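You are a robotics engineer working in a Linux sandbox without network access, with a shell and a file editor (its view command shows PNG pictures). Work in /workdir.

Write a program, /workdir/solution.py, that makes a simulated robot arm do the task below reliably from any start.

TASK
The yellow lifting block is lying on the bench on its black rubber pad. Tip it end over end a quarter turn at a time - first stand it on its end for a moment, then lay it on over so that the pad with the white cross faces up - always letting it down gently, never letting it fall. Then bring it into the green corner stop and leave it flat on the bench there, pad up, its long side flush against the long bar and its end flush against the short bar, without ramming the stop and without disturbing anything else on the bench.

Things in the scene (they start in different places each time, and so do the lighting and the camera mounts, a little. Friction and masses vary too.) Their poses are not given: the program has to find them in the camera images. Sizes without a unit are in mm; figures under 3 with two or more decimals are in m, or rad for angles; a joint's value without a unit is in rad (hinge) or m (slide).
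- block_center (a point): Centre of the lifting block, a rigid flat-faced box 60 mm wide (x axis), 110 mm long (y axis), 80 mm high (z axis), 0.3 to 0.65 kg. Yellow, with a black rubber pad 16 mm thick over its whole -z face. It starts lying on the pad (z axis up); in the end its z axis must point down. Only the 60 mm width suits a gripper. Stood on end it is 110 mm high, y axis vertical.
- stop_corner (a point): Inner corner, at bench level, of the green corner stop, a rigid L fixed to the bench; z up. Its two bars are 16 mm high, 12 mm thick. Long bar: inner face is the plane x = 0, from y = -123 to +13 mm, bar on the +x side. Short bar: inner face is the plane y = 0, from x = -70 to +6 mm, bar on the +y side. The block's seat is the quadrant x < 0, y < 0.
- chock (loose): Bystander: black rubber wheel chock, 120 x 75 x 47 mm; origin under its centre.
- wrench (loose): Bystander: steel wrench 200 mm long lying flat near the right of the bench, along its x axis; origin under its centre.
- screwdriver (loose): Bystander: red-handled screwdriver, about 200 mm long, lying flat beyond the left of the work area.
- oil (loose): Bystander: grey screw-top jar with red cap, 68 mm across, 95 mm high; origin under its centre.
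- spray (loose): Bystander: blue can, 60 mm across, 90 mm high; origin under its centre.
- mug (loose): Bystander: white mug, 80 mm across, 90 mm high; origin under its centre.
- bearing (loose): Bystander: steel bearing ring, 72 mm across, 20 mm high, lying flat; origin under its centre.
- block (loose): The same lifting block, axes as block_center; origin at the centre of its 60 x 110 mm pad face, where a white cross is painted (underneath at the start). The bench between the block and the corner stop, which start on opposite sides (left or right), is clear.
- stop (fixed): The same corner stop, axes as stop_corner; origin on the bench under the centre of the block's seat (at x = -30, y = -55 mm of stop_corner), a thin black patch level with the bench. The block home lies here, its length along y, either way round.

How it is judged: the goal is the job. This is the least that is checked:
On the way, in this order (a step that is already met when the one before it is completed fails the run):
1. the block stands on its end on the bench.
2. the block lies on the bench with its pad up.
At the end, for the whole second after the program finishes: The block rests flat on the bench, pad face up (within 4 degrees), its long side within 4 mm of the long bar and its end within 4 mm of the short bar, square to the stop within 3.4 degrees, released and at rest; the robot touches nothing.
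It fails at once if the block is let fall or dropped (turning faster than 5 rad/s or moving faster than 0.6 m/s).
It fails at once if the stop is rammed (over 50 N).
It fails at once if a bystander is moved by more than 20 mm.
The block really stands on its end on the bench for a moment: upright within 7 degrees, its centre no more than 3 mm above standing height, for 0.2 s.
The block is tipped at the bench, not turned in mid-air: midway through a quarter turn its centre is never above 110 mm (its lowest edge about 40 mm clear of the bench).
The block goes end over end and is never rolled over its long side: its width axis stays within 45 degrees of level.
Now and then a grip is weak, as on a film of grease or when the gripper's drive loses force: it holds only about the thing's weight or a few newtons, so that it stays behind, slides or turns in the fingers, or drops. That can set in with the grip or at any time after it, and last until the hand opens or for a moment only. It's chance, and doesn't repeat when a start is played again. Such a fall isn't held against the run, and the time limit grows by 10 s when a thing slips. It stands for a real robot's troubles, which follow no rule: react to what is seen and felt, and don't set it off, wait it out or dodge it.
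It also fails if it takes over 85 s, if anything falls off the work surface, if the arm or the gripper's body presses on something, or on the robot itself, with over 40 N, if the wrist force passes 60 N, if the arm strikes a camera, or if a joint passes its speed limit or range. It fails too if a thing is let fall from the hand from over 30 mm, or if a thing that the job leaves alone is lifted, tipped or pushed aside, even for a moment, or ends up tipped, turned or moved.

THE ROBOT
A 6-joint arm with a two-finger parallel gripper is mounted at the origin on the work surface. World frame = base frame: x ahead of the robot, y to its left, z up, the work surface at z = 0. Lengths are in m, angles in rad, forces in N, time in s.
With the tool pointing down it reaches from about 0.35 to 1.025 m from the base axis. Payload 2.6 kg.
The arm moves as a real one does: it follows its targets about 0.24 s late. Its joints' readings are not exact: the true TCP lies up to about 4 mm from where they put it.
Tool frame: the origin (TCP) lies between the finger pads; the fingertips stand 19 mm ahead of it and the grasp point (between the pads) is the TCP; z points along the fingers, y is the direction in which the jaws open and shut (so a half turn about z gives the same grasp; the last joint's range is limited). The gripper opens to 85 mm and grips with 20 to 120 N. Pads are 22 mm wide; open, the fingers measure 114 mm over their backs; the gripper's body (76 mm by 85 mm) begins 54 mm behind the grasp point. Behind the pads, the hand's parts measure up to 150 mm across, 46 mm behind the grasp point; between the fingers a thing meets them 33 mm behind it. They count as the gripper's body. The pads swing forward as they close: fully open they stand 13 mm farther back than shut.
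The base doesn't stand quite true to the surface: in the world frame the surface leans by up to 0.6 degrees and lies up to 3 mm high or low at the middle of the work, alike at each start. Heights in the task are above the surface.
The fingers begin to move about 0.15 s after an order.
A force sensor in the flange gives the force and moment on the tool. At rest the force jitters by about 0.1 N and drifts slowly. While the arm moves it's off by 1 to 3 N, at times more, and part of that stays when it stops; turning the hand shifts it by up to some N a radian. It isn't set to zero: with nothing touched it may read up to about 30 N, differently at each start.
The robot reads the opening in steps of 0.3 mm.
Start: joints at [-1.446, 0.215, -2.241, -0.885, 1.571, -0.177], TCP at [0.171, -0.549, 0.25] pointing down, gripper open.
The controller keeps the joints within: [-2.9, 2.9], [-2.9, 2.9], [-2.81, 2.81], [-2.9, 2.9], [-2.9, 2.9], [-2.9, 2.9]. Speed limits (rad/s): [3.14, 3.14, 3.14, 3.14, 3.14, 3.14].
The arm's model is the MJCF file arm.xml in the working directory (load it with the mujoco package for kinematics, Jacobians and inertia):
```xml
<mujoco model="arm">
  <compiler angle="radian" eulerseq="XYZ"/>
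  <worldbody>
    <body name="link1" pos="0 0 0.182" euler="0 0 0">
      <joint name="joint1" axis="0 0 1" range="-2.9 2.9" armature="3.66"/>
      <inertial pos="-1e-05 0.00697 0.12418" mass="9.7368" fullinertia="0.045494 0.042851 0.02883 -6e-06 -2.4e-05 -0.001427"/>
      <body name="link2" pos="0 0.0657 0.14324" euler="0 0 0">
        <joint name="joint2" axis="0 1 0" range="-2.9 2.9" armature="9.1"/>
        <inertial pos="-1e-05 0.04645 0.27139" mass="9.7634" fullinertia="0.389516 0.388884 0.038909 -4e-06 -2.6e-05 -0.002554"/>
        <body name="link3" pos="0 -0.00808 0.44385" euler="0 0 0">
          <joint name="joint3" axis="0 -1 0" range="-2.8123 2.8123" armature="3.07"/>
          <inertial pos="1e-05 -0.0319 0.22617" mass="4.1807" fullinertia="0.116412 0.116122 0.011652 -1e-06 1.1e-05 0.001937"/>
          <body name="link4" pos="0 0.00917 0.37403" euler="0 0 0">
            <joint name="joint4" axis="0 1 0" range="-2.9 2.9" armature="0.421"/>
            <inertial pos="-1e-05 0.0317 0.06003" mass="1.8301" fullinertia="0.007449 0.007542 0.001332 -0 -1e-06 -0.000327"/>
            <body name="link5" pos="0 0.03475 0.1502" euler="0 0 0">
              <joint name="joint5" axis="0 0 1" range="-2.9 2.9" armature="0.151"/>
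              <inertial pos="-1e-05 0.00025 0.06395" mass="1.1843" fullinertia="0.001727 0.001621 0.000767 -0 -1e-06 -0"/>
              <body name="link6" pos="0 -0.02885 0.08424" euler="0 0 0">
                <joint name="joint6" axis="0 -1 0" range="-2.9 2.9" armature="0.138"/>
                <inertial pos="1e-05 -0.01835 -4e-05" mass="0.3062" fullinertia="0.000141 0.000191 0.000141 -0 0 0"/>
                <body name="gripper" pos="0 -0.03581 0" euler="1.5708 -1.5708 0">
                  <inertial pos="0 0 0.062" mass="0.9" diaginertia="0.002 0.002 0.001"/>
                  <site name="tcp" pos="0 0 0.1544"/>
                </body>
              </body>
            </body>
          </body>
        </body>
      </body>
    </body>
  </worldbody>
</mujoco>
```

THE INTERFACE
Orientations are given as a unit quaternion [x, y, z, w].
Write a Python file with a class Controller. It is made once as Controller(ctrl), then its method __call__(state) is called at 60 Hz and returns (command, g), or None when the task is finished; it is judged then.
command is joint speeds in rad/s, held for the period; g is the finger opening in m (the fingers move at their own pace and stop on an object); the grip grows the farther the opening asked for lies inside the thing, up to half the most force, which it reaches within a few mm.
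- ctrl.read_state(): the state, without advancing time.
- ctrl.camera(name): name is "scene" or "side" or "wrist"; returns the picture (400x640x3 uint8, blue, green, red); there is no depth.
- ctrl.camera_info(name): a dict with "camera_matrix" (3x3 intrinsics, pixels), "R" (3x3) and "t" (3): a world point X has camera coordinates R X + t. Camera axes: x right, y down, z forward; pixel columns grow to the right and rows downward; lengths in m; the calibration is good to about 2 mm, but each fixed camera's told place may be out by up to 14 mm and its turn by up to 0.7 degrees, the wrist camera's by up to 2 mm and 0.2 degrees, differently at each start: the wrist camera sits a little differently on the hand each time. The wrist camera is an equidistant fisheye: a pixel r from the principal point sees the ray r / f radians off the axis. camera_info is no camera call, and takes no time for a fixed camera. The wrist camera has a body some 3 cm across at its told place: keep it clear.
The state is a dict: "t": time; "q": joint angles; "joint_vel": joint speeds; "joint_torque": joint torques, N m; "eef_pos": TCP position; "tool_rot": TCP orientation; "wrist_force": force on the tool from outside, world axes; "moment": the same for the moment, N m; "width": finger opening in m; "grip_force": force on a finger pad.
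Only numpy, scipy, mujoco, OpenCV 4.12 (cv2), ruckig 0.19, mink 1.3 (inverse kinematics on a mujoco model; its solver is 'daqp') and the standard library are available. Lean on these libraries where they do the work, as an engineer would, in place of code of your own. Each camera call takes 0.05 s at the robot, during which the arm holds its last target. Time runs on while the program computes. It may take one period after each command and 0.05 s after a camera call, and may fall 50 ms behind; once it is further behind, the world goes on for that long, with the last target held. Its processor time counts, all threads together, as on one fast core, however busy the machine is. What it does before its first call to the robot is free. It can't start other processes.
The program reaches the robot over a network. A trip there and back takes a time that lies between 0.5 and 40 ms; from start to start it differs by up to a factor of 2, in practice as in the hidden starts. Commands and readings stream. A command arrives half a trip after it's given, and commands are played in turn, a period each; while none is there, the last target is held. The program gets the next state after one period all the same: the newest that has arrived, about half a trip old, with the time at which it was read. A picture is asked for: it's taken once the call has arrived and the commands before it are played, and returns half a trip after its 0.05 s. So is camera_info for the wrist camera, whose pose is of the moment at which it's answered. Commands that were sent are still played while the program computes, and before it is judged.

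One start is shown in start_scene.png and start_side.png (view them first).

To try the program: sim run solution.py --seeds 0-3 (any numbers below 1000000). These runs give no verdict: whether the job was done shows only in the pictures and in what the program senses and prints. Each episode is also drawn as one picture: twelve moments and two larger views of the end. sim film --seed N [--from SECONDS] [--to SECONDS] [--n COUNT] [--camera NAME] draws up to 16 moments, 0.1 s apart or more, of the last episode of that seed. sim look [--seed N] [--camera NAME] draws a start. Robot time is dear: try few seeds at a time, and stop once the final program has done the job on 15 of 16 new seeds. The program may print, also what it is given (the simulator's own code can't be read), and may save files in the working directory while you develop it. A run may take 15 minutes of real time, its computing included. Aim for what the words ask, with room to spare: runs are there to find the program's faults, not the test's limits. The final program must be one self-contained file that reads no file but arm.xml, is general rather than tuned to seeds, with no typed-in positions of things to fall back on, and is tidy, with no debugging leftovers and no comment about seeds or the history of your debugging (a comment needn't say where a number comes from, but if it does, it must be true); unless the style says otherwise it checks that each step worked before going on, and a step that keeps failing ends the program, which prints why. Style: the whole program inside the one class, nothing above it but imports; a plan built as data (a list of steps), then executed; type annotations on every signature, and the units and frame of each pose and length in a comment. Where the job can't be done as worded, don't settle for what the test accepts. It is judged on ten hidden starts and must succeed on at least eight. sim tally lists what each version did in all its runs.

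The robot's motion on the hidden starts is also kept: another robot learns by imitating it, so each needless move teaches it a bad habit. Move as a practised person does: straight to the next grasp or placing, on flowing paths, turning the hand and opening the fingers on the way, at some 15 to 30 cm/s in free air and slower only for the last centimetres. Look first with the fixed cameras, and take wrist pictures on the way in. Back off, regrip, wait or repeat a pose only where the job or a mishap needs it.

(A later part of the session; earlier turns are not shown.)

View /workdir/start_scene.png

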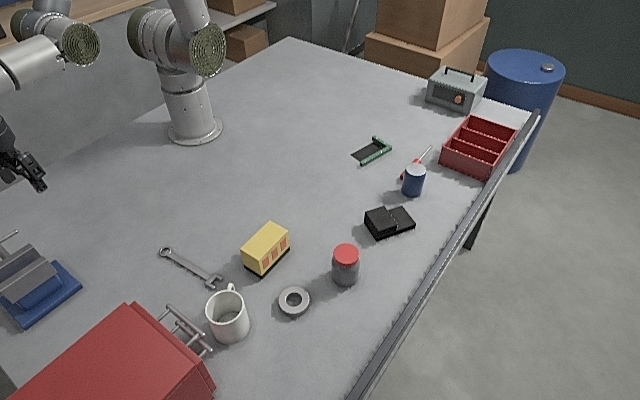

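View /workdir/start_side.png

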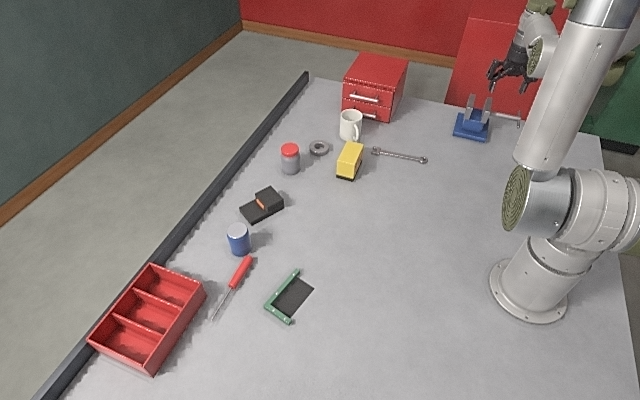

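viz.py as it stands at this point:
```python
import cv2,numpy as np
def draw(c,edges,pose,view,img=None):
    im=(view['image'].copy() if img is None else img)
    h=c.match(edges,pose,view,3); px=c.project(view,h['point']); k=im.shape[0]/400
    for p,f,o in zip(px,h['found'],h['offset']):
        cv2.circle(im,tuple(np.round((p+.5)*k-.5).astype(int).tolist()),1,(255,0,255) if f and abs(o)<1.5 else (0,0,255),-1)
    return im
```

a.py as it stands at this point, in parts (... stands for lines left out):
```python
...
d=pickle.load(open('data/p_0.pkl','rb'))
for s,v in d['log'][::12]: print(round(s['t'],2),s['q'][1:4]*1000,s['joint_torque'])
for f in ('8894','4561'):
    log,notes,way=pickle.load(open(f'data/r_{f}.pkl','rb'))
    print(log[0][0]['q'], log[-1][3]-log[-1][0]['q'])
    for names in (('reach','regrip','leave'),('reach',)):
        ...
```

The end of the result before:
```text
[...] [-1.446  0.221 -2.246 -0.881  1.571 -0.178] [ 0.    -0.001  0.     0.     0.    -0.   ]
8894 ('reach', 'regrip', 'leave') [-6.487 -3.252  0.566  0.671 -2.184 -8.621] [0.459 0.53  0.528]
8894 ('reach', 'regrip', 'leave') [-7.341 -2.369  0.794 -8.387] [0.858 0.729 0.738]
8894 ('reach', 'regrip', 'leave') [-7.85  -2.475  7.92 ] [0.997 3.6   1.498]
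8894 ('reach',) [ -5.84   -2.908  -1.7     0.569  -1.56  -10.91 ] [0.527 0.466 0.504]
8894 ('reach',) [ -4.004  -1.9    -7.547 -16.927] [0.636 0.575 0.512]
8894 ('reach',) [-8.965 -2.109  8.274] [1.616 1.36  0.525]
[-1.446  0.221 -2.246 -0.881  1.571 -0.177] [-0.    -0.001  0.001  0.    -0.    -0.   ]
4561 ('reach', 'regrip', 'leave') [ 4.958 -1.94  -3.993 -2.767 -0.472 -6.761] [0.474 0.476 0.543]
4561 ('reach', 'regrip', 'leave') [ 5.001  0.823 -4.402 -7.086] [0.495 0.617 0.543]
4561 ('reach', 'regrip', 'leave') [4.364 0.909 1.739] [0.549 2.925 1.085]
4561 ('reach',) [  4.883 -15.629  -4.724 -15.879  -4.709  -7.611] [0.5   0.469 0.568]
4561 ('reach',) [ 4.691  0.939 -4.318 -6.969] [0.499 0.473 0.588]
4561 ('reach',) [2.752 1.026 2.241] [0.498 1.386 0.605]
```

```bash
cd /workdir; cat > solution.py <<'E'
from collections import Counter
from functools import partial
from typing import Any, Callable, Generator, Iterator, Optional

import cv2
import mink
import mujoco
import numpy as np
import ruckig
from scipy.interpolate import BSpline, CubicSpline
from scipy.spatial.transform import Rotation


class Controller:
    """Tips the block over twice on its edge, towards the corner stop, and seats it there.

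    Units are m, rad, s and N throughout. A *pose* is [x, y, z, yaw, pitch] in the world frame: a turn by yaw
    about z, then by pitch about the thing's own x axis, which is level and points away from the robot.
      block: its centre; x is its width axis; pitch 0 is pad down.
      stop:  the centre of the seat at bench level, axes as stop_corner.
      hand:  the TCP; x is the jaw axis; pitch 0 points straight down, a positive pitch leans the wrist to -y.
    `way` is +1 or -1: the sense along y from the block to the stop. The wrist camera rides on that side.
    Steps are generators that yield once a period and raise RuntimeError when their check fails.
    """

    DT = 1 / 60                                   # s
    LEAD = 0.12                                   # s, the part of the arm's lag that is commanded ahead
    START = np.array([-1.446, 0.215, -2.241, -0.885, 1.571, -0.177])  # rad, the arm's first joint target
    DOWN = np.array([[0., 1, 0], [1, 0, 0], [0, 0, -1]])              # tool axes in the hand frame, way = +1
    METRIC = np.array([1, 1, 1, 0.13, 0.2])       # m of path per m or rad of each pose coordinate
    QUARTER = np.pi / 2                           # rad
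    HALF = np.array([0.030, 0.055, 0.040])        # m, half sizes of the block in its own frame
    PAD = 0.016                                   # m, thickness of the rubber pad
    OPEN, SHUT = 0.085, 0.045                     # m, finger openings asked for
    LEAN = np.radians(30)                         # rad, hand from vertical when it holds the block lying
    INSET = np.array([0.022, 0.016])              # m, TCP from the gripped corner along the block's y and z
    GAP = 0.004                                   # m, left to the bars and the bench before feeling for them
    YELLOW, GREEN, DARK = range(3)                # colour channels
    WIDE = (0.03, 0.015, 0.007, 0.003, 0.002)     # m, edge search ranges from a rough guess
    NEAR = (0.007, 0.003, 0.002)                  # m, the same from a good guess
    TRIES = 4                                     # failures of one step that end the program

    def __init__(self, ctrl: Any) -> None:
        cv2.setNumThreads(1)
        self.ctrl = ctrl
        self.model = mujoco.MjModel.from_xml_path("arm.xml")
        self.data = mujoco.MjData(self.model)
        self.arm = mink.Configuration(self.model, self.START)
        self.task = mink.FrameTask("tcp", "site", position_cost=1.0, orientation_cost=0.3)
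        seam = self.PAD - self.HALF[2]
        # Boxes as (low corner, high corner, colour, buried z face), m in the thing's own frame.
        self.block_edges = self.edges([([*-self.HALF[:2], seam], self.HALF, self.YELLOW, -1),
                                       (-self.HALF, [*self.HALF[:2], seam], self.DARK, 1)])
        self.stop_edges = self.edges([([0.030, -0.068, 0], [0.042, 0.068, 0.016], self.GREEN, 0),
                                      ([-0.040, 0.055, 0], [0.036, 0.067, 0.016], self.GREEN, 0),
                                      ([-0.030, -0.055, 0], [0.030, 0.055, 0], self.DARK, -1)])
        self.state: dict = {}
        self.mount: dict = {}                     # wrist camera calibration in the tool frame
        self.way = 1
        self.pose = np.zeros(5)                   # commanded hand pose
        self.block, self.stop = np.zeros(5), np.zeros(5)  # latest estimates of their poses
        self.held: Optional[np.ndarray] = None    # the block's pose in the hand frame while it is gripped
        self.bench = 0.0                          # m, world z of the bench where the block last rested
        self.stood = False                        # whether the block has been seen standing on its end
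        self.opening = self.OPEN                  # m, commanded
        self.sent = self.START.copy()             # rad, the joint target as the robot has it
        self.shift, self.speed = np.zeros(5), 0.0  # pose correction and speed (m/s) of the running glide
        # The force sensor's offset is a part fixed in the tool plus a part fixed in the world (N).
        self.offset_info, self.offset_sum = np.diag(np.array([8., 8, 8, 2, 2, 10]) ** -2), np.zeros(6)
        self.drift = np.zeros(3)                  # N, world frame: what that model lately left over
        self.load = np.zeros(3)                   # N, world frame: force on the hand without the offset
        self.carried = np.zeros(3)                # N, world frame: the load with the block hanging free
        self.run = self.execute()

    def __call__(self, state: dict) -> Optional[tuple[np.ndarray, float]]:
        self.state = state
        self.feel()
        if next(self.run, True):
            return None
        previous = self.arm.q
        turn = mink.SO3.from_matrix(self.rotation(self.pose) @ self.DOWN * [self.way, self.way, 1])
        self.task.set_target(mink.SE3.from_rotation_and_translation(turn, self.pose[:3]))
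        for _ in range(2):
            self.arm.integrate_inplace(mink.solve_ik(self.arm, [self.task], 1.0, "daqp", 1e-6), 1.0)
        command = (self.arm.q + self.LEAD * (self.arm.q - previous) / self.DT - self.sent) / self.DT
        command /= max(1.0, abs(command).max() / 2.5)
        self.sent += command * self.DT
        return command, self.opening

    # ------------------------------------------------------------------------------------------- the plan

    def plan(self) -> list[tuple[str, Callable[[], Iterator[None]]]]:
        """The steps that are left, from the way the block now lies."""
        turns = self.turns(self.block)
        route = [2] if turns % 2 else [] if turns == 2 and self.stood else [1, 2]
        steps, side = [], -1
        for goal in route:
            side = goal - turns
            verb = "stand the block on its end" if goal == 1 else "lay the block pad up"
            steps += [(f"grip to {verb}", partial(self.grip, -side)),
                      (verb, partial(self.tip, goal)),
                      ("let go", self.release)]
            turns = goal
        steps = steps[:-1] if side > 0 else steps + [("grip to carry the block", partial(self.grip, 1))]
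        return steps + [("carry the block to the stop", self.carry),
                        ("seat the block", self.seat),
                        ("let go", self.release),
                        ("withdraw and check the seat", self.withdraw)]

    def execute(self) -> Iterator[None]:
        """Runs the plan; after a mishap, puts the block down, finds it again and plans anew."""
        failures: Counter = Counter()
        steps = [("find the block and the stop", self.survey)]
        while steps:
            name, step = steps.pop(0)
            try:
                yield from step()
                if step in (self.survey, self.find_block):
                    steps = self.plan()
            except RuntimeError as trouble:
                failures[name] += 1
                print(f"{self.state['t']:.1f} s: could not {name}: {trouble}")
                if failures[name] >= self.TRIES:
                    print(f"giving up: '{name}' failed {self.TRIES} times")
                    yield from self.put_down()
                    return
                steps = ([(name, step)] if step == self.survey else
                         [("put the block down", self.put_down), ("find the block again", self.find_block)])
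        print("the block is seated in the corner stop, pad up")

    # ---------------------------------------------------------------------------------------------- steps

    def survey(self) -> Iterator[None]:
        """Rough poses of the block and the stop from the fixed cameras."""
        views = [self.picture("scene"), self.picture("side")]
        info = self.ctrl.camera_info("wrist")
        position, rotation = self.tcp(self.ctrl.read_state()["q"])
        self.mount = info | {"R": info["R"] @ rotation, "t": info["t"] + info["R"] @ position}
        # Seeds: [origin from the colour's centroid in x and y, world z of the origin, yaw, pitch].
        block = self.spot(self.block_edges, self.YELLOW, 0.048, np.array([0, 0, self.HALF[2], 0, 0]), views)
        stop = self.spot(self.stop_edges, self.GREEN, 0.008, np.array([-0.022, -0.02, 0, 0, 0]), views)
        if block is None or stop is None:
            raise RuntimeError(f"neither fixed camera shows the {'block' if block is None else 'stop'}")
        self.block, self.stop, self.way = block, stop, 1 if stop[1] > block[1] else -1
        self.pose = self.hand(self.tcp(self.START))
        yield

    def grip(self, side: int) -> Iterator[None]:
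        """Grips the block's top corner on the side towards the stop (+1) or away from it (-1)."""
        goal = self.grip_pose(side)
        above = self.pose[2] - goal[2]
        if above > 0.08:
            # Come in from above, round the robot's base, and take pictures on the way down.
            entry = self.backed(goal, min(above, 0.17))
            middle = (self.pose + entry) / 2
            middle[:2] *= max(1.0, 0.5 / np.linalg.norm(middle[:2]))
            points, looks = [self.pose, middle, entry, self.backed(goal, 0.07), goal], [0.115, 0.065]
        else:
            # The open fingers straddle the block: swing over its top.
            swing = abs(goal[4] - self.pose[4])
            points = [self.pose, (self.pose + goal) / 2 + [0, 0, 0.02 * swing, 0, 0], goal]
            looks = [0.09] if swing > 1 else []
        for left in self.glide(self.spline(points), 0.3):
            if above > 0.08 and left < 0.18:
                self.speed = 0.15
            if looks and left < looks[0]:
                looks.pop(0)
                if not self.see_block(self.picture("wrist"), self.WIDE) and not looks:
                    raise RuntimeError("the block is not where it was expected")
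                self.shift = self.grip_pose(side) - goal
            if left < 0.001:
                self.opening = self.SHUT
            if np.linalg.norm(self.load) > 15:
                raise RuntimeError("the hand met something on the way")
            yield
        self.opening = self.SHUT
        if not (yield from self.wait(self.firm, 1.0)):
            raise RuntimeError("the fingers have no firm hold of the block")
        view = self.picture("wrist")
        if not self.see_block(view, self.NEAR):
            raise RuntimeError("the block is not seen in the hand")
        self.held = self.in_hand(self.block, view)
        self.bench = 0.0 if self.on_stop(self.block) else self.block[2] - self.depth(self.block)
        if self.turns(self.block) % 2:
            self.stood = True
            self.see_stop(view, np.array([0.015, 0.015, 0.001, 0.02, 1e-4]))

    def tip(self, turns: int) -> Iterator[None]:
        """Tips the block on its edge until it rests `turns` quarter turns on from pad down."""
        pitch = self.block[4] - self.way * self.QUARTER * (turns - self.turns(self.block)) - self.tilt(self.block)
        to_lane = (self.moved(self.stop, [-0.015, -0.12 * self.way, 0]) - self.block) * self.way
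        yaw = np.clip(np.arctan2(-to_lane[0], to_lane[1]), -0.4, 0.4)
        for _ in range(3):
            whole = yield from self.pivot(yaw, pitch)
            self.see_held(self.picture("wrist"))
            if whole and abs(self.block[4] - pitch) < 0.035:
                yield from self.press([2], np.array([0, 0, -1.5]), 0.03)
                return
            if not self.firm() or abs(pitch - self.held[4]) > 1.3:
                break
        raise RuntimeError("the block slipped in the fingers")

    def carry(self) -> Iterator[None]:
        """Carries the block low to just off both bars, over the short bar if that is in the way."""
        start, goal = self.block_in(self.pose), self.seat_pose(self.GAP)
        x, y, _ = (start - goal)[:3] @ self.rotation(self.stop)
        over = y > 0.007 or (x > 0.007 and y > -0.14)
        lift = 0.022 if over else 0.007 if abs(y) > 0.03 else 0.0
        lane = np.clip(0.6 * y, -0.12, 0.12)
        points = [start, np.r_[start[:2], max(start[2] + 0.5 * lift, goal[2] + lift), start[3:]]]
        if abs(y) > 0.03:
            points += [self.moved(goal, [-0.013, lane, lift]), self.moved(goal, [-0.013, 0.3 * lane, lift])]
        if over:
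            points += [self.moved(goal, [-0.004, -0.005, lift]), self.moved(goal, [-0.002, -0.003, 0.6 * lift])]
        # Distances (m) short of the seat at which the stop shows best ahead of the block.
        looks = [d for d in ((0.165, 0.085) if self.way > 0 else (0.17, 0.13)) if d < abs(y)]
        loads = []
        for left in self.glide(self.spline([self.hand_for(p) for p in points + [goal]]), 0.2):
            if looks and np.linalg.norm((self.block_in(self.hand_now()) - self.stop)[:2]) < looks[0]:
                looks.pop(0)
                view = self.picture("wrist")
                if self.see_held(view):
                    raise RuntimeError("the block slipped in the fingers")
                self.see_stop(view, np.array([0.01, 0.01, 0.002, 0.015, 1e-4]))
                self.shift = self.hand_for(self.seat_pose(self.GAP)) - self.hand_for(goal)
                self.speed = 0.15
            if not self.firm():
                raise RuntimeError("the fingers lost their hold")
            if np.linalg.norm(self.load + [0, 0, 3]) > 14:
                raise RuntimeError("the block met something on the way")
            loads.append(self.load)
            yield
        self.carried = np.median(loads[len(loads) // 2:], axis=0)
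        if self.see_held(self.picture("wrist")):
            raise RuntimeError("the block slipped in the fingers")

    def seat(self) -> Iterator[None]:
        """Feels the block against the short bar, then the long bar, then down on to the bench."""
        loads = []
        for _ in range(5):
            loads.append(self.load)
            yield
        zero = self.carried + np.clip(np.mean(loads, axis=0) - self.carried, -2, 2)
        yield from self.press([1, 0, 2], zero, 0.014)
        self.see_held(self.picture("wrist"))
        if abs(self.tilt(self.block)) > 0.035:
            raise RuntimeError("the block turned in the fingers")

    def release(self) -> Iterator[None]:
        self.opening, self.held = self.OPEN, None
        if not (yield from self.wait(lambda: self.state["width"] > 0.068, 1.5)):
            raise RuntimeError("the fingers do not open")

    def withdraw(self) -> Iterator[None]:
        for _ in self.glide(self.spline([self.pose, self.backed(self.pose, 0.075)]), 0.25):
            yield
        if not self.see_block(self.picture("wrist"), self.WIDE):
            raise RuntimeError("the block is not seen pad up in the seat")
        error = self.block - self.seat_pose(0.0)
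        gaps = -(error[:3] @ self.rotation(self.stop))[:2]
        if gaps.max() > 0.0035 or abs(error[3]) > 0.045 or self.on_stop(self.block):
            raise RuntimeError(f"it lies {np.round(gaps * 1000, 1)} mm off the bars, {error[3]:.3f} rad askew")

    def put_down(self) -> Iterator[None]:
        """Stops, lets the block down on to the nearest face if it is still in the hand, and lets go."""
        if self.mount and self.pose.any():
            self.pose = self.hand_now()
        yield from self.wait(lambda: False, 0.3)
        try:
            for _ in range(2):
                if self.held is None:
                    break
                self.see_held(self.picture("wrist"))
                pitch = self.block[4] - self.tilt(self.block)
                if abs(pitch - self.held[4]) > 1.3:
                    pitch += self.QUARTER * np.sign(self.tilt(self.block))
                if self.on_stop(self.block) or abs(self.tilt(self.block)) < 0.035:
                    break
                yield from self.pivot(self.block[3], pitch)
        except RuntimeError as trouble:
            print(f"while letting the block down: {trouble}")
        try:
            if self.held is not None and self.state["width"] > 0.055:
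                yield from self.press([2], np.array([0, 0, -1.5]), 0.04)
        except RuntimeError as trouble:
            print(f"while letting the block down: {trouble}")
        self.opening, self.held = self.OPEN, None
        yield from self.wait(lambda: self.state["width"] > 0.082, 1.0)

    def find_block(self) -> Iterator[None]:
        """Finds the block between the open fingers or, failing that, from above with all cameras."""
        if self.see_block(self.picture("wrist"), self.WIDE, 0.75) and self.straddled():
            return
        lookout = np.r_[self.moved(self.block, [0, -0.05 * self.way, 0])[:2], 0.22, self.pose[3], 0.3 * self.way]
        for _ in self.glide(self.spline([self.pose, self.backed(self.pose, 0.1), lookout]), 0.25):
            yield
        yield from self.wait(lambda: False, 0.15)
        views, wrist = [self.picture("scene"), self.picture("side")], self.picture("wrist")
        fits = []
        for turns in range(4):
            seed = np.array([0, 0, 0, self.block[3], -self.way * turns * self.QUARTER])
            seed[2] = self.depth(seed)
            guesses = [self.spot(self.block_edges, self.YELLOW, seed[2], seed, [view]) for view in views]
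            fits += [self.fit(self.block_edges, guess, wrist, self.rest_spread(guess), self.WIDE)
                     for guess in guesses if guess is not None]
        pose, share, count = max(fits, key=lambda fit: fit[1] * min(fit[2], 50), default=(None, 0.0, 0))
        if share < 0.55 or count < 25:
            raise RuntimeError("the cameras do not show it resting on the bench")
        self.block = pose

    # --------------------------------------------------------------------------------------------- motion

    def glide(self, path: np.ndarray, speed: float) -> Iterator[float]:
        """Moves along hand poses at `speed` (m/s), blending in self.shift; yields the path left (m)."""
        length = np.r_[0, np.cumsum(np.linalg.norm(np.diff(path, axis=0) * self.METRIC, axis=1) + 1e-8)]
        curve = CubicSpline(length, path)
        timing, now, then = ruckig.Ruckig(6, self.DT), ruckig.InputParameter(6), ruckig.OutputParameter(6)
        now.synchronization = ruckig.Synchronization.No
        now.max_acceleration, now.max_jerk = [0.5, 0.4, 0.4, 0.4, 2, 2], [2.5, 3, 3, 3, 15, 15]
        self.shift, self.speed = np.zeros(5), speed
        while True:
            now.max_velocity = [self.speed, 0.1, 0.1, 0.1, 0.5, 0.5]
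            now.target_position = [length[-1], *self.shift]
            timing.update(now, then)
            then.pass_to_input(now)
            left = length[-1] - then.new_position[0]
            self.pose = curve(then.new_position[0]) + then.new_position[1:]
            yield left
            if left < 2e-5 and np.linalg.norm((self.shift - then.new_position[1:]) * self.METRIC) < 3e-4:
                return

    def pivot(self, yaw: float, pitch: float) -> Generator[None, None, bool]:
        """Turns the block about its lowest edge to `yaw` and `pitch` (rad, world frame), leaving its weight
        on the bench. Returns False if it broke off because the feel was wrong."""
        start = self.block_in(self.pose)
        last = np.r_[start[:4], pitch + 0.1 * np.sign(start[4] - pitch)]
        edge = -np.sign(self.rotation(last)[2]) * self.HALF * [0, 1, 1]   # m, block frame
        hinge = start[:3] + self.rotation(start) @ edge                   # m, world frame
        drop = max(start[2] - self.depth(start) - self.bench - 0.002, 0.0)
        path = []
        for share in np.linspace(0, 1, 60):
            block = start + share * np.r_[0, 0, 0, yaw - start[3], pitch - start[4]]
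            block[:3] = hinge - self.rotation(block) @ edge
            block[2] = self.depth(block) + start[2] - self.depth(start) - share * drop
            path.append(self.hand_for(block))
        for _ in self.glide(np.array(path), 0.2):
            self.shift[2] += 0.0008 * self.load[2] * self.DT
            if self.state["width"] < 0.055:
                raise RuntimeError("the block left the fingers")
            if np.linalg.norm(self.load) > 20 or abs(self.shift[2]) > 0.008:
                self.pose = self.hand_now()
                yield from self.wait(lambda: False, 0.3)
                return False
            yield
        return True

    def press(self, axes: list[int], zero: np.ndarray, reach: float) -> Iterator[None]:
        """Feels along each of the hand's level axes (+x, +y, down) in turn until the block touches, staying in
        light touch along the earlier ones. `zero` is the load (N, world frame) that counts as no touch and
        `reach` the longest travel (m)."""
        frame = self.rotation(self.pose * [1, 1, 1, 1, 0]) * [1, 1, -1]
        start, velocity, touching = self.pose, np.zeros(3), np.zeros(3, bool)
        for axis in axes:
            for _ in range(round(4 / self.DT)):
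                push = (zero - self.load) @ frame
                friction = 0.7 * np.maximum(push[touching], 0).sum()
                if push[axis] > 3 + friction:
                    break
                if (self.pose - start)[:3] @ frame[:, axis] > reach or self.state["width"] < 0.055:
                    raise RuntimeError(f"the block did not touch the {('long bar', 'short bar', 'bench')[axis]}")
                wanted = touching * np.clip(0.0012 * (1.5 - push), -0.01, 0.002)
                wanted[axis] = 0.012
                velocity += 0.3 * (wanted - velocity)
                self.pose = self.pose + np.r_[frame @ velocity * self.DT, 0, 0]
                yield
            touching[axis] = True
        # The target is ahead of the arm when the touch is felt: take that back.
        self.pose = self.pose - np.r_[frame @ velocity * 0.08, 0, 0]

    def wait(self, done: Callable[[], bool], seconds: float) -> Generator[None, None, bool]:
        for _ in range(round(seconds / self.DT)):
            if done():
                return True
            yield
        return False

    @staticmethod
    def spline(points: list[np.ndarray]) -> np.ndarray:
        """Poses along a smooth curve from the first pose to the last, drawn towards those between."""
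        degree = min(3, len(points) - 1)
        knots = np.r_[[0] * degree, np.linspace(0, 1, len(points) - degree + 1), [1] * degree]
        return BSpline(knots, np.array(points), degree)(np.linspace(0, 1, 80))

    # ---------------------------------------------------------------------------------------------- touch

    def feel(self) -> None:
        """Updates self.load, learning the force sensor's offset while the hand is open and free."""
        force = self.state["wrist_force"]
        terms = np.c_[Rotation.from_quat(self.state["tool_rot"]).as_matrix(), np.eye(3)]
        free = self.opening == self.OPEN and self.state["width"] > 0.082 and np.linalg.norm(self.load) < 5
        if free:
            self.offset_info += 0.1 * terms.T @ terms
            self.offset_sum += 0.1 * terms.T @ force
        rest = force - terms @ np.linalg.solve(self.offset_info, self.offset_sum)
        if free:
            self.drift += 0.08 * (rest - self.drift)
        self.load = self.load + 0.5 * (rest - self.drift - self.load) if self.mount else np.zeros(3)

    def firm(self) -> bool:
        return self.state["grip_force"] > 20 and abs(self.state["width"] - 2 * self.HALF[0]) < 0.004

    # ------------------------------------------------------------------------------------------- geometry

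    @staticmethod
    def rotation(pose: np.ndarray) -> np.ndarray:
        return Rotation.from_euler("ZX", pose[3:]).as_matrix()

    def tcp(self, q: np.ndarray) -> tuple[np.ndarray, np.ndarray]:
        """Position (m) and rotation matrix of the tool in the world frame at joint angles q (rad)."""
        self.data.qpos[:] = q
        mujoco.mj_kinematics(self.model, self.data)
        return self.data.site_xpos[0].copy(), self.data.site_xmat[0].reshape(3, 3).copy()

    def hand(self, tool: tuple[np.ndarray, np.ndarray]) -> np.ndarray:
        """The hand pose of a tool position and rotation."""
        level = (tool[1] * [self.way, self.way, 1]) @ self.DOWN.T
        return np.r_[tool[0], np.arctan2(level[1, 0], level[0, 0]), np.arctan2(level[2, 1], level[2, 2])]

    def hand_now(self) -> np.ndarray:
        return self.hand(self.tcp(self.state["q"]))

    def moved(self, pose: np.ndarray, step: list[float]) -> np.ndarray:
        """The pose moved by `step` (m) along world axes turned by its yaw."""
        return pose + np.r_[self.rotation(pose * [1, 1, 1, 1, 0]) @ step, 0, 0]

    def backed(self, hand: np.ndarray, distance: float) -> np.ndarray:
        """The hand pose drawn back by `distance` (m), halfway between its own axis and straight up."""
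        return hand + np.r_[self.rotation(hand * [1, 1, 1, 1, 0.5])[:, 2] * distance, 0, 0]

    def turns(self, block: np.ndarray) -> int:
        """Quarter turns of a block pose from pad down, towards the stop."""
        return round(-self.way * block[4] / self.QUARTER) % 4

    def tilt(self, block: np.ndarray) -> float:
        """Pitch (rad) of a block pose from resting on its nearest face."""
        return block[4] - self.QUARTER * round(block[4] / self.QUARTER)

    def depth(self, block: np.ndarray) -> float:
        """Height (m) of the block's centre above its lowest edge."""
        return abs(self.rotation(block)[2]) @ self.HALF

    def on_stop(self, block: np.ndarray) -> bool:
        """Whether the outline of a lying block overlaps a bar by more than 3 mm."""
        x, y, _ = (block - self.stop)[:3] @ self.rotation(self.stop)
        return (0.003 < x < 0.07 and abs(y) < 0.12) or (0.003 < y < 0.12 and abs(x) < 0.07)

    def straddled(self) -> bool:
        """Whether the block lies between the open fingers."""
        x, y, z = (self.block - self.pose)[:3] @ self.rotation(self.pose * [1, 1, 1, 1, 0])
        return abs(x) < 0.008 and abs(y) < 0.06 and -0.06 < z and abs(self.block[3] - self.pose[3]) < 0.15

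    def grip_pose(self, side: int) -> np.ndarray:
        """Hand pose at the block's top corner, leaning out over it."""
        standing = self.turns(self.block) % 2
        along, up = (self.HALF[1:] - self.INSET)[::-1 if standing else 1]
        upright = np.r_[self.block[:4], self.tilt(self.block)]
        lean = self.QUARTER - self.LEAN if standing else self.LEAN
        return upright + np.r_[self.rotation(upright) @ [0, side * self.way * along, up], 0, -side * self.way * lean]

    def seat_pose(self, gap: float) -> np.ndarray:
        """Block pose, pad up, `gap` (m) off both bars and the bench."""
        return np.r_[self.moved(self.stop, [-gap, -gap, self.HALF[2] + gap])[:4], -self.way * np.pi]

    def in_hand(self, block: np.ndarray, view: dict) -> np.ndarray:
        """A block pose in the hand frame of a wrist picture; the jaws leave it no yaw."""
        hand = self.hand(view["tool"])
        return np.r_[(block - hand)[:3] @ self.rotation(hand), 0, block[4] - hand[4]]

    def block_in(self, hand: np.ndarray) -> np.ndarray:
        return hand + np.r_[self.rotation(hand) @ self.held[:3], self.held[3:]]

    def hand_for(self, block: np.ndarray) -> np.ndarray:
        hand = block - np.r_[0, 0, 0, self.held[3:]]
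        return hand - np.r_[self.rotation(hand) @ self.held[:3], 0, 0]

    # --------------------------------------------------------------------------------------------- vision

    def picture(self, name: str) -> dict:
        """A view: the image, its white balance and its camera; for the wrist, also the tool's pose."""
        before = self.state
        image = self.ctrl.camera(name)
        after = self.state = self.ctrl.read_state()
        pixels = image[::8, ::8].reshape(-1, 3).astype(float)
        grey = pixels[(np.ptp(pixels, axis=1) < 0.2 * pixels.max(1)) & (pixels.max(1) > 45)]
        view = {"image": image, "gain": 1 / (np.median(grey, axis=0) if len(grey) else 128)}
        if name != "wrist":
            return view | self.ctrl.camera_info(name)
        # The picture was taken a camera call's time before the newest reading.
        share = 1 - 0.05 / max(after["t"] - before["t"], 0.05)
        position, rotation = self.tcp(before["q"] + share * (after["q"] - before["q"]))
        R = self.mount["R"] @ rotation.T
        return view | self.mount | {"R": R, "t": self.mount["t"] - R @ position,
                                    "tool": (position, rotation), "width": after["width"]}

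    def rest_spread(self, block: np.ndarray) -> np.ndarray:
        """Uncertainty of each coordinate of a resting block's pose; on a bar it may lie tilted."""
        return np.array([0.02, 0.02, 0.01, 0.1, 0.2] if self.on_stop(block) else [0.02, 0.02, 0.003, 0.1, 1e-4])

    def see_block(self, view: dict, ranges: tuple[float, ...], enough: float = 0.55) -> bool:
        """Updates the resting block's pose if `enough` of its outline is found in a wrist view."""
        guess = self.block - np.r_[0, 0, 0, 0, 0 if self.on_stop(self.block) else self.tilt(self.block)]
        pose, share, count = self.fit(self.block_edges, guess, view, self.rest_spread(guess), ranges)
        if share < enough or count < 25:
            return False
        self.block = pose
        return True

    def see_held(self, view: dict) -> bool:
        """Updates the gripped block's pose from a wrist view; returns whether it has slipped in the hand."""
        hand = self.hand(view["tool"])
        self.block = self.block_in(hand)
        spread = np.array([0.002, 0.004, 0.004, 0.01, 0.04])
        pose, share, count = self.fit(self.block_edges, self.block, view, spread, self.NEAR)
        change = self.in_hand(pose, view) - self.held
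        if share > 0.6 and np.linalg.norm(change[1:3]) < 0.003 and abs(change[4]) < 0.035:
            return False
        # It has turned about the pads or slid: try again from several angles.
        spread = np.array([0.002, 0.02, 0.02, 0.01, 0.2])
        fits = [self.fit(self.block_edges, self.block_in(hand + [0, 0, 0, 0, angle]), view, spread, self.WIDE)
                for angle in (0, -0.25, 0.25, -0.5, 0.5, -0.8, 0.8)]
        pose, share, count = max(fits, key=lambda fit: fit[1] * min(fit[2], 50))
        if share < 0.55 or count < 25 or self.state["width"] < 0.055:
            raise RuntimeError("the block is not seen in the hand")
        self.block, self.held = pose, self.in_hand(pose, view)
        return True

    def see_stop(self, view: dict, spread: np.ndarray) -> None:
        """Updates the stop's pose if enough of it shows past the gripped block."""
        corners = self.block_edges["point"] @ self.rotation(self.block).T + self.block[:3]
        view = view | {"cover": cv2.convexHull(self.project(view, corners).astype(np.float32))}
        pose, share, count = self.fit(self.stop_edges, self.stop, view, spread, self.WIDE)
        if share > 0.5 and count >= 25:
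            self.stop = pose

    def spot(self, edges: dict, colour: int, height: float, seed: np.ndarray,
             views: list[dict]) -> Optional[np.ndarray]:
        """Mean pose of a thing from its patch of colour, `height` (m) above the bench, in fixed views.
        `seed` is its pose if that patch were centred over the world's origin."""
        grid = np.stack(np.meshgrid(np.arange(0.3, 0.82, 0.004), np.arange(-0.5, 0.5, 0.004), [height]), -1)[:, :, 0]
        spread, poses = np.array([0.03, 0.03, 1e-4, 0.5, 1e-4]), []
        for view in views:
            mask = self.colours(view, self.project(view, grid))[colour] > 0.2
            _, labels = cv2.connectedComponents(cv2.dilate(mask.astype(np.uint8), np.ones((5, 5), np.uint8)))
            areas = np.bincount(labels[mask], minlength=1)
            if areas.max() < 30:
                continue
            centre = grid[mask & (labels == areas.argmax())].mean(0)
            fits = [self.fit(edges, seed + np.r_[centre[:2], 0, yaw, 0], view, spread, (0.025, 0.015, 0.007, 0.005))
                    for yaw in (-0.4, 0, 0.4)]
            pose, share, _ = max(fits, key=lambda fit: fit[1])
            if share > 0.4:
                poses.append(pose)
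        return np.mean(poses, axis=0) if poses else None

    def fit(self, edges: dict, guess: np.ndarray, view: dict, spread: np.ndarray,
            ranges: tuple[float, ...]) -> tuple[np.ndarray, float, int]:
        """Pulls a pose on to the edges in a view; `spread` is the guess's uncertainty (m, rad). Returns the
        pose, and the share and number of its visible outline points that lie on an edge."""
        pose = guess
        for reach in ranges:
            points, normals, offsets, _, scale = self.match(edges, pose, view, reach)
            arm = points - pose[:3]
            moves = np.stack([*np.broadcast_to(np.eye(3)[:, None], (3, *arm.shape)),
                              np.cross([0, 0, 1], arm), np.cross(self.rotation(pose)[:, 0], arm)])
            slope = np.sum((self.project(view, points + 1e-5 * moves) - self.project(view, points)) * normals, 2) / 1e-5
            step = np.zeros(5)
            for width in np.maximum(scale / np.array([1, 2, 3, 4]), 1.0):
                weighted = slope / (1 + ((offsets - step @ slope) / width) ** 2) ** 2 / 4
                step = np.linalg.solve(weighted @ slope.T + np.diag(spread ** -2),
                                       weighted @ offsets + (guess - pose) / spread ** 2)
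            pose = pose + step
        _, _, offsets, visible, _ = self.match(edges, pose, view, 0.002)
        count = int(np.sum(abs(offsets) < 2))
        return pose, count / max(visible, 1), count

    def match(self, edges: dict, pose: np.ndarray, view: dict,
              reach: float) -> tuple[np.ndarray, np.ndarray, np.ndarray, int, int]:
        """Searches up to `reach` (m) across the outline for the fall in each edge's colour. Returns the matched
        points (m, world frame), their outward image normals, their offsets (pixels), the number of visible
        points and the search range (pixels)."""
        rotation, eye = self.rotation(pose), -view["R"].T @ view["t"]
        span = int(np.clip(reach * view["camera_matrix"][0, 0] / np.linalg.norm(eye - pose[:3]), 3, 60))
        sight = (eye - pose[:3]) @ rotation - edges["point"]
        facing_a = np.sum(sight * edges["face_a"], 1) > 0
        facing_b = (np.sum(sight * edges["face_b"], 1) > 0) & ~edges["seam"]
        points = edges["point"] @ rotation.T + pose[:3]
        # Shadows and the gripper are dark too, so dark edges only count in a short search.
        keep = (facing_a != facing_b) & self.in_sight(view, points) & ((edges["colour"] != self.DARK) | (reach < 0.01))
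        points, count = points[keep], int(keep.sum())
        if not count:
            return points, np.zeros((0, 2)), np.zeros(0), 0, span
        pixels = self.project(view, points)
        tangents = self.project(view, points + 1e-4 * edges["along"][keep] @ rotation.T) - pixels
        outward = edges["face_b"][keep] + edges["face_a"][keep] * ~edges["seam"][keep, None]
        outward = self.project(view, points + 1e-4 * outward @ rotation.T) - pixels
        normals = tangents[:, ::-1] * [1, -1] / np.linalg.norm(tangents, axis=1, keepdims=True)
        normals *= np.sign(np.sum(normals * outward, 1))[:, None]
        steps, rows = np.arange(-span - 3, span + 4), np.arange(count)
        level = self.colours(view, pixels[:, None] + steps[:, None] * normals[:, None])[edges["colour"][keep], rows]
        fall = (level[:, :-4] + level[:, 1:-3] - level[:, 3:-1] - level[:, 4:]) / 2
        peak = (fall[:, 1:-1] >= fall[:, :-2]) & (fall[:, 1:-1] > fall[:, 2:]) & (fall[:, 1:-1] > 0.1)
        best = np.argmax(peak * fall[:, 1:-1] * (1 - 0.5 * (steps[3:-3] / span) ** 2), axis=1)
        before, top, after = fall[rows, best], fall[rows, best + 1], fall[rows, best + 2]
        offsets = steps[best + 3] + 0.5 * (after - before) / np.maximum(2 * top - before - after, 1e-6)
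        found = peak[rows, best]
        return points[found], normals[found], offsets[found], count, span

    def in_sight(self, view: dict, points: np.ndarray) -> np.ndarray:
        """Which points (m, world frame) lie in the image, hidden neither by the gripper nor by what it holds."""
        pixels = self.project(view, points)
        clear = np.all((pixels > 4) & (pixels < np.array(view["image"].shape[1::-1]) - 5), axis=1)
        if "tool" in view:
            # Where each sight line cuts the fingers' near face, m in the tool frame.
            position, rotation = view["tool"]
            eye, local = (-view["R"].T @ view["t"] - position) @ rotation, (points - position) @ rotation
            cut = eye + (local - eye) * ((eye[0] - 0.012) / np.maximum(eye[0] - local[:, :1], 1e-6))
            clear &= cut[:, 2] > np.where(abs(cut[:, 1]) > view["width"] / 2 - 0.003, 0.018, -0.05)
        if "cover" in view:
            clear &= [cv2.pointPolygonTest(view["cover"], tuple(pixel), True) < -3 for pixel in pixels]
        return clear

    @staticmethod
    def project(view: dict, points: np.ndarray) -> np.ndarray:
        """Pixels of points (m, world frame), through the wrist's fisheye or a fixed pinhole camera."""
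        rays = points @ view["R"].T + view["t"]
        if "tool" in view:
            radius = np.hypot(rays[..., :1], rays[..., 1:2]) + 1e-9
            flat = rays[..., :2] * np.arctan2(radius, rays[..., 2:]) / radius
        else:
            flat = rays[..., :2] / rays[..., 2:]
        return flat * np.diag(view["camera_matrix"])[:2] + view["camera_matrix"][:2, 2]

    @staticmethod
    def colours(view: dict, pixels: np.ndarray) -> np.ndarray:
        """How yellow, how green and how dark the image is at a grid of pixels."""
        bgr = cv2.remap(view["image"], pixels.astype(np.float32), None, cv2.INTER_LINEAR,
                        borderMode=cv2.BORDER_REPLICATE)
        blue, green, red = np.moveaxis(bgr * view["gain"], -1, 0)
        bright = np.maximum(green, red)
        shade = 0.4 + 0.6 * np.minimum(bright, 1.0)
        return np.stack([np.maximum(np.minimum(red, green) - blue, 0) / (0.3 + 0.7 * bright),
                         2.5 * np.maximum(np.minimum(green - red, 2 * (green - blue) + 0.1), 0) / shade,
                         -np.minimum(bright, 1.0)])

    @staticmethod
    def edges(boxes: list[tuple]) -> dict[str, np.ndarray]:
        """Points every 5 mm along the edges of boxes (m, the thing's own frame), each with its edge's direction,
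        the normals of its two faces, whether the second face is buried, and its colour."""
        rows, axes = [], np.eye(3)
        for low, high, colour, buried in boxes:
            corner = {-1: np.array(low, float), 1: np.array(high, float)}
            for along, a, b in ((0, 1, 2), (1, 0, 2), (2, 0, 1)):
                count = int((high[along] - low[along]) / 0.005)
                for side_a, side_b in ((-1, -1), (-1, 1), (1, -1), (1, 1)):
                    for share in np.arange(1, count + 1) / (count + 1):
                        point = corner[-1] + share * (corner[1] - corner[-1])
                        point[a], point[b] = corner[side_a][a], corner[side_b][b]
                        rows.append((point, axes[along], side_a * axes[a], side_b * axes[b],
                                     b == 2 and side_b == buried, colour))
        return dict(zip(("point", "along", "face_a", "face_b", "seam", "colour"), map(np.array, zip(*rows))))
E
cat > viz.py <<'E'
import cv2,numpy as np
def draw(c,edges,pose,view,img=None):
    im=(view['image'].copy() if img is None else img)
    pts,n,o,vis,_=c.match(edges,pose,view,.002); k=im.shape[0]/400
    allp=edges['point']@c.rotation(pose).T+pose[:3]
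    for p in c.project(view,allp[c.in_sight(view,allp)]): cv2.circle(im,tuple(np.round((p+.5)*k-.5).astype(int).tolist()),0,(0,0,255),-1)
    for p in c.project(view,pts[abs(o)<2]): cv2.circle(im,tuple(np.round((p+.5)*k-.5).astype(int).tolist()),1,(255,0,255),-1)
    return im
E
cat > a.py <<'E'
import pickle,numpy as np,cv2,glob,time
from solution import Controller
from viz import draw
np.set_printoptions(precision=4,suppress=True,linewidth=170)
c=Controller(None)
class F:
    def camera(s,n): return s.d[n][0]
    def camera_info(s,n): return s.d[n][1]
    def read_state(s): return s.d['st']
c.ctrl=F()
for f in sorted(glob.glob('data/[sp]_*.pkl')):
    c.ctrl.d=pickle.load(open(f,'rb')); V=[c.picture('scene'),c.picture('side')]
    print(*[c.spot(c.block_edges, c.YELLOW, 0.048, np.array([0, 0, .04, 0, 0]), [v]) for v in V],*[c.spot(c.stop_edges, c.GREEN, 0.008, np.array([-0.022, -0.02, 0, 0, 0]), [v]) for v in V])
ims=[]
for f in ('8894','4561'):
    log,notes,c.way=pickle.load(open(f'data/r_{f}.pkl','rb'))
    for i,(tag,t,v,g,p,stop) in enumerate(notes):
        t0=time.time()
        sp=np.array([0.002, 0.004, 0.004, 0.01, 0.04]) if tag=='check' else np.array([0.02, 0.02, 0.003, 0.1, 1e-4])
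        r=c.fit(c.block_edges,g,v,sp,c.NEAR if tag in('check','held') else c.WIDE); t1=time.time()-t0
        print(tag,round(t,2),r[0],c.in_hand(r[0],v),round(r[1],2),r[2],round(t1,3))
        if i in (8,12,13,14,16):
            corners = c.block_edges["point"] @ c.rotation(r[0]).T + r[0][:3]
            v = v | {"cover": cv2.convexHull(c.project(v, corners).astype(np.float32))}
            t0=time.time(); s=c.fit(c.stop_edges,stop,v,np.array([0.015, 0.015, 0.002, 0.02, 1e-4]),c.WIDE); print('     stop',s,time.time()-t0)
            v2=dict(v); del v2['cover']
            ims.append(draw(c,c.block_edges,r[0],v2,draw(c,c.stop_edges,s[0],v))[:,130:510])
cv2.imwrite('pics/m.png',np.vstack([np.hstack(ims[:5]),np.hstack(ims[5:])]))
E
python a.py
```

View /workdir/pics/m.png

```text
[ 0.5291  0.2375  0.04    0.0734 -0.    ] [0.5318 0.243  0.04   0.0645 0.    ] [ 0.5292 -0.281  -0.     -0.1975 -0.    ] [ 0.5311 -0.2881  0.     -0.209   0.    ]
[ 0.5346  0.2995  0.04   -0.1748  0.    ] [ 0.5453  0.2872  0.04   -0.1434  0.    ] [ 0.5585 -0.2058 -0.      0.1808  0.    ] [ 0.5754 -0.2129  0.      0.1877  0.    ]
[0.5638 0.3012 0.04   0.1868 0.    ] [0.5748 0.3006 0.04   0.2012 0.    ] [ 0.5797 -0.2657 -0.      0.2468  0.    ] [ 0.5896 -0.2424 -0.      0.2442  0.    ]
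[ 0.577   0.2186  0.04   -0.0933  0.    ] [ 0.58    0.2003  0.04   -0.0798  0.    ] [ 0.5748 -0.2549 -0.      0.2075 -0.    ] [ 0.5778 -0.2749 -0.      0.2098  0.    ]
[ 0.5784 -0.2502  0.04   -0.2494 -0.    ] [ 0.5905 -0.2483  0.04   -0.2357 -0.    ] [ 0.5476  0.252  -0.     -0.199   0.    ] [ 0.564   0.2382 -0.     -0.193   0.    ]
[ 0.521  -0.2648  0.04   -0.2745 -0.    ] [ 0.5476 -0.2614  0.04   -0.2595  0.    ] [ 0.5176  0.273  -0.     -0.2261 -0.    ] [ 0.5459  0.279  -0.     -0.2202  0.    ]
[0.5557 0.2735 0.04   0.2039 0.    ] [0.5794 0.2527 0.04   0.232  0.    ] [ 0.5786 -0.2561 -0.      0.139   0.    ] [ 0.5987 -0.2702 -0.      0.1339  0.    ]
[ 0.5569 -0.2683  0.04   -0.2886 -0.    ] [ 0.5636 -0.2593  0.04   -0.2963 -0.    ] [ 0.5693  0.3107 -0.      0.0965  0.    ] [ 0.5785  0.2868 -0.      0.1346  0.    ]
[ 0.6002 -0.2671  0.04   -0.2159 -0.    ] [ 0.5942 -0.2561  0.04   -0.1782  0.    ] [ 0.5626  0.25   -0.      0.197   0.    ] [ 0.5583  0.2385 -0.      0.2057  0.    ]
[ 0.5763 -0.2254  0.04   -0.2752 -0.    ] [ 0.5676 -0.2171  0.04   -0.2653 -0.    ] [ 0.5667  0.2266 -0.     -0.1048 -0.    ] [ 0.5602  0.2291 -0.     -0.0931  0.    ]
[ 0.5643 -0.2657  0.04   -0.0605 -0.    ] [ 0.5641 -0.2657  0.04   -0.0962 -0.    ] [ 0.5931  0.2738 -0.     -0.1005  0.    ] [ 0.6055  0.2663 -0.     -0.1112  0.    ]
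[ 0.5596  0.2164  0.04   -0.1898 -0.    ] [ 0.5507  0.2315  0.04   -0.158   0.    ] [ 0.5486 -0.2193 -0.     -0.2235 -0.    ] [ 0.5496 -0.2032  0.     -0.2021 -0.    ]
[0.547  0.2408 0.04   0.2996 0.    ] [0.5438 0.2399 0.04   0.2327 0.    ] [ 0.5673 -0.2192 -0.     -0.0534 -0.    ] [ 0.5572 -0.2179 -0.     -0.0651  0.    ]
[ 0.5267  0.2877  0.04   -0.1226  0.    ] [ 0.5221  0.2806  0.04   -0.1467  0.    ] [ 0.587  -0.2206 -0.     -0.2988 -0.    ] [ 0.5847 -0.2282 -0.     -0.3011  0.    ]
[ 0.5353 -0.264   0.04   -0.2334 -0.    ] [ 0.5544 -0.258   0.04   -0.2595 -0.    ] [ 0.5579  0.2862 -0.     -0.2708  0.    ] [ 0.5832  0.2776 -0.     -0.2679  0.    ]
reach 2.41 [ 0.5706 -0.2768  0.0421 -0.2697 -0.    ] [ 0.015   0.0134 -0.1814  0.     -0.4694] 0.73 89 0.005
reach 2.89 [ 0.5719 -0.2765  0.0401 -0.2737  0.0002] [ 0.0049  0.0036 -0.0979  0.     -0.5125] 1.0 68 0.003
held 4.08 [ 0.5766 -0.2759  0.0387 -0.2405  0.0001] [-0.0005  0.0173 -0.0437  0.     -0.5131] 0.98 53 0.002
check 5.46 [ 0.5919 -0.224   0.0688 -0.0999 -0.7871] [-0.0004  0.0178 -0.0446  0.     -0.4904] 0.93 54 0.002
check 6.56 [ 0.5895 -0.1751  0.0559  0.0472 -1.5571] [-0.0001  0.0176 -0.0457  0.     -0.5021] 0.98 57 0.002
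check 6.94 [ 0.5896 -0.174   0.057   0.0502 -1.549 ] [ 0.      0.0175 -0.044   0.     -0.4883] 0.98 48 0.002
regrip 8.42 [ 0.5897 -0.1745  0.054   0.0561 -1.5708] [ 0.0025  0.0017 -0.0521  0.     -1.4518] 0.89 71 0.003
regrip 8.95 [ 0.5894 -0.1755  0.0533  0.0472 -1.5705] [-0.0022 -0.0149 -0.0503  0.     -2.1484] 1.0 64 0.003
held 10.03 [ 0.5931 -0.1751  0.0534  0.0548 -1.5705] [ 0.0006 -0.0188 -0.0436  0.     -2.6051] 0.92 59 0.002
     stop (array([ 0.5817,  0.2916, -0.0011,  0.1428,  0.    ]), 0.7267441860465116, 125) 0.006819963455200195
check 11.4 [ 0.5939 -0.1213  0.0697  0.0489 -2.3491] [ 0.001  -0.0181 -0.0449  0.     -2.5798] 0.92 58 0.002
check 12.5 [ 0.5907 -0.0746  0.0421  0.0535 -3.1253] [ 0.0012 -0.0189 -0.0445  0.     -2.5951] 0.89 55 0.002
check 12.88 [ 0.5905 -0.0748  0.0423  0.0517 -3.1285] [ 0.0013 -0.0187 -0.0446  0.     -2.5896] 0.89 55 0.002
check 14.25 [ 0.5703  0.1136  0.0522  0.1092 -3.12  ] [ 0.0008 -0.0183 -0.0451  0.     -2.5837] 0.87 54 0.002
     stop (array([ 0.5816,  0.3064,  0.0001,  0.1369, -0.    ]), 0.8, 8) 0.005630970001220703
check 14.57 [ 0.5652  0.1764  0.0532  0.1234 -3.1199] [ 0.001  -0.0183 -0.0451  0.     -2.5837] 0.87 55 0.002
     stop (array([ 0.5838,  0.2845,  0.0027,  0.1485, -0.    ]), 0.9659090909090909, 85) 0.006486654281616211
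check 14.86 [ 0.5627  0.2285  0.0546  0.1318 -3.1173] [ 0.0017 -0.0176 -0.0439  0.     -2.5814] 0.86 54 0.002
     stop (array([0.5843, 0.2844, 0.0026, 0.1513, 0.    ]), 0.7857142857142857, 121) 0.007333278656005859
check 15.49 [ 0.574   0.2898  0.0521  0.1352 -3.1562] [ 0.0014 -0.0218 -0.0478  0.     -2.6122] 0.48 32 0.002
end 20.07 [ 0.5848  0.2685  0.0415  0.1655 -3.1416] [-0.0057 -0.0307 -0.167   0.     -2.6126] 0.55 92 0.004
     stop (array([0.5847, 0.2817, 0.0006, 0.1456, 0.    ]), 0.6744186046511628, 58) 0.006563663482666016
reach 3.62 [0.5464 0.2475 0.0375 0.2717 0.    ] [ 0.0273  0.0739 -0.1453  0.      0.4757] 0.58 64 0.005
reach 4.12 [ 0.5436  0.2486  0.0426  0.283  -0.    ] [ 0.0008  0.0052 -0.096   0.      0.5162] 1.0 68 0.004
held 5.29 [0.5488 0.2491 0.0421 0.2415 0.0001] [-0.0009 -0.0154 -0.0424  0.      0.52  ] 1.0 46 0.002
check 6.66 [0.5649 0.2024 0.0698 0.1091 0.8394] [-0.0004 -0.0148 -0.0436  0.      0.5542] 0.98 46 0.002
check 7.76 [ 0.5645  0.1501  0.0578 -0.0435  1.575 ] [ 0.0001 -0.0147 -0.0459  0.      0.5345] 0.78 42 0.002
check 8.09 [ 0.5645  0.1502  0.0578 -0.0442  1.5801] [ 0.0001 -0.0147 -0.0458  0.      0.5355] 0.74 40 0.002
regrip 9.56 [ 0.563   0.1501  0.0549 -0.0059  1.5708] [ 0.0022 -0.     -0.051   0.      1.4504] 0.82 64 0.003
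regrip 10.09 [ 0.5636  0.1492  0.0544 -0.0213  1.5708] [-0.0041  0.0172 -0.0504  0.      2.1605] 1.0 64 0.003
held 11.18 [ 0.568   0.1474  0.0541 -0.0318  1.5708] [ 0.0001  0.019  -0.043   0.      2.6111] 0.94 59 0.002
     stop (array([ 0.5644, -0.2134, -0.0014, -0.043 ,  0.    ]), 0.75, 129) 0.006751537322998047
check 12.55 [ 0.5677  0.0923  0.0679 -0.0458  2.3792] [ 0.0005  0.019  -0.044   0.      2.6079] 0.84 54 0.002
check 13.65 [ 0.5635  0.047   0.0424 -0.0714  3.1251] [ 0.0006  0.0191 -0.0444  0.      2.6082] 0.85 55 0.002
check 14.03 [ 0.5638  0.0482  0.0403 -0.0707  3.1361] [ 0.001   0.0195 -0.0456  0.      2.61  ] 0.8 53 0.002
check 15.12 [ 0.554  -0.065   0.071  -0.0579  3.1329] [ 0.0008  0.0193 -0.0453  0.      2.6031] 0.92 59 0.002
     stop (array([ 0.5641, -0.2107,  0.0007, -0.0441,  0.    ]), 0.6060606060606061, 60) 0.006884098052978516
check 15.43 [ 0.5497 -0.127   0.0717 -0.0545  3.117 ] [ 0.0008  0.0184 -0.0455  0.      2.5877] 0.94 60 0.002
     stop (array([ 0.5637, -0.2106,  0.0009, -0.0428, -0.    ]), 0.6907216494845361, 67) 0.007032155990600586
check 15.72 [ 0.5499 -0.1803  0.0763 -0.0536  3.1255] [ 0.001   0.019  -0.0452  0.      2.6009] 0.78 51 0.002
     stop (array([ 0.5633, -0.2107,  0.0007, -0.0425, -0.    ]), 0.8285714285714286, 58) 0.006872892379760742
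check 16.35 [ 0.5613 -0.2308  0.0512 -0.0529  3.1133] [ 0.0009  0.0188 -0.0454  0.      2.5934] 0.88 56 0.002
end 19.35 [ 0.5615 -0.224   0.0391 -0.0296  3.1416] [-0.0031 -0.0222 -0.1352  0.      2.6213] 0.96 117 0.004
     stop (array([ 0.5633, -0.2088,  0.0003, -0.044 , -0.    ]), 0.7692307692307693, 10) 0.0062749385833740234
```

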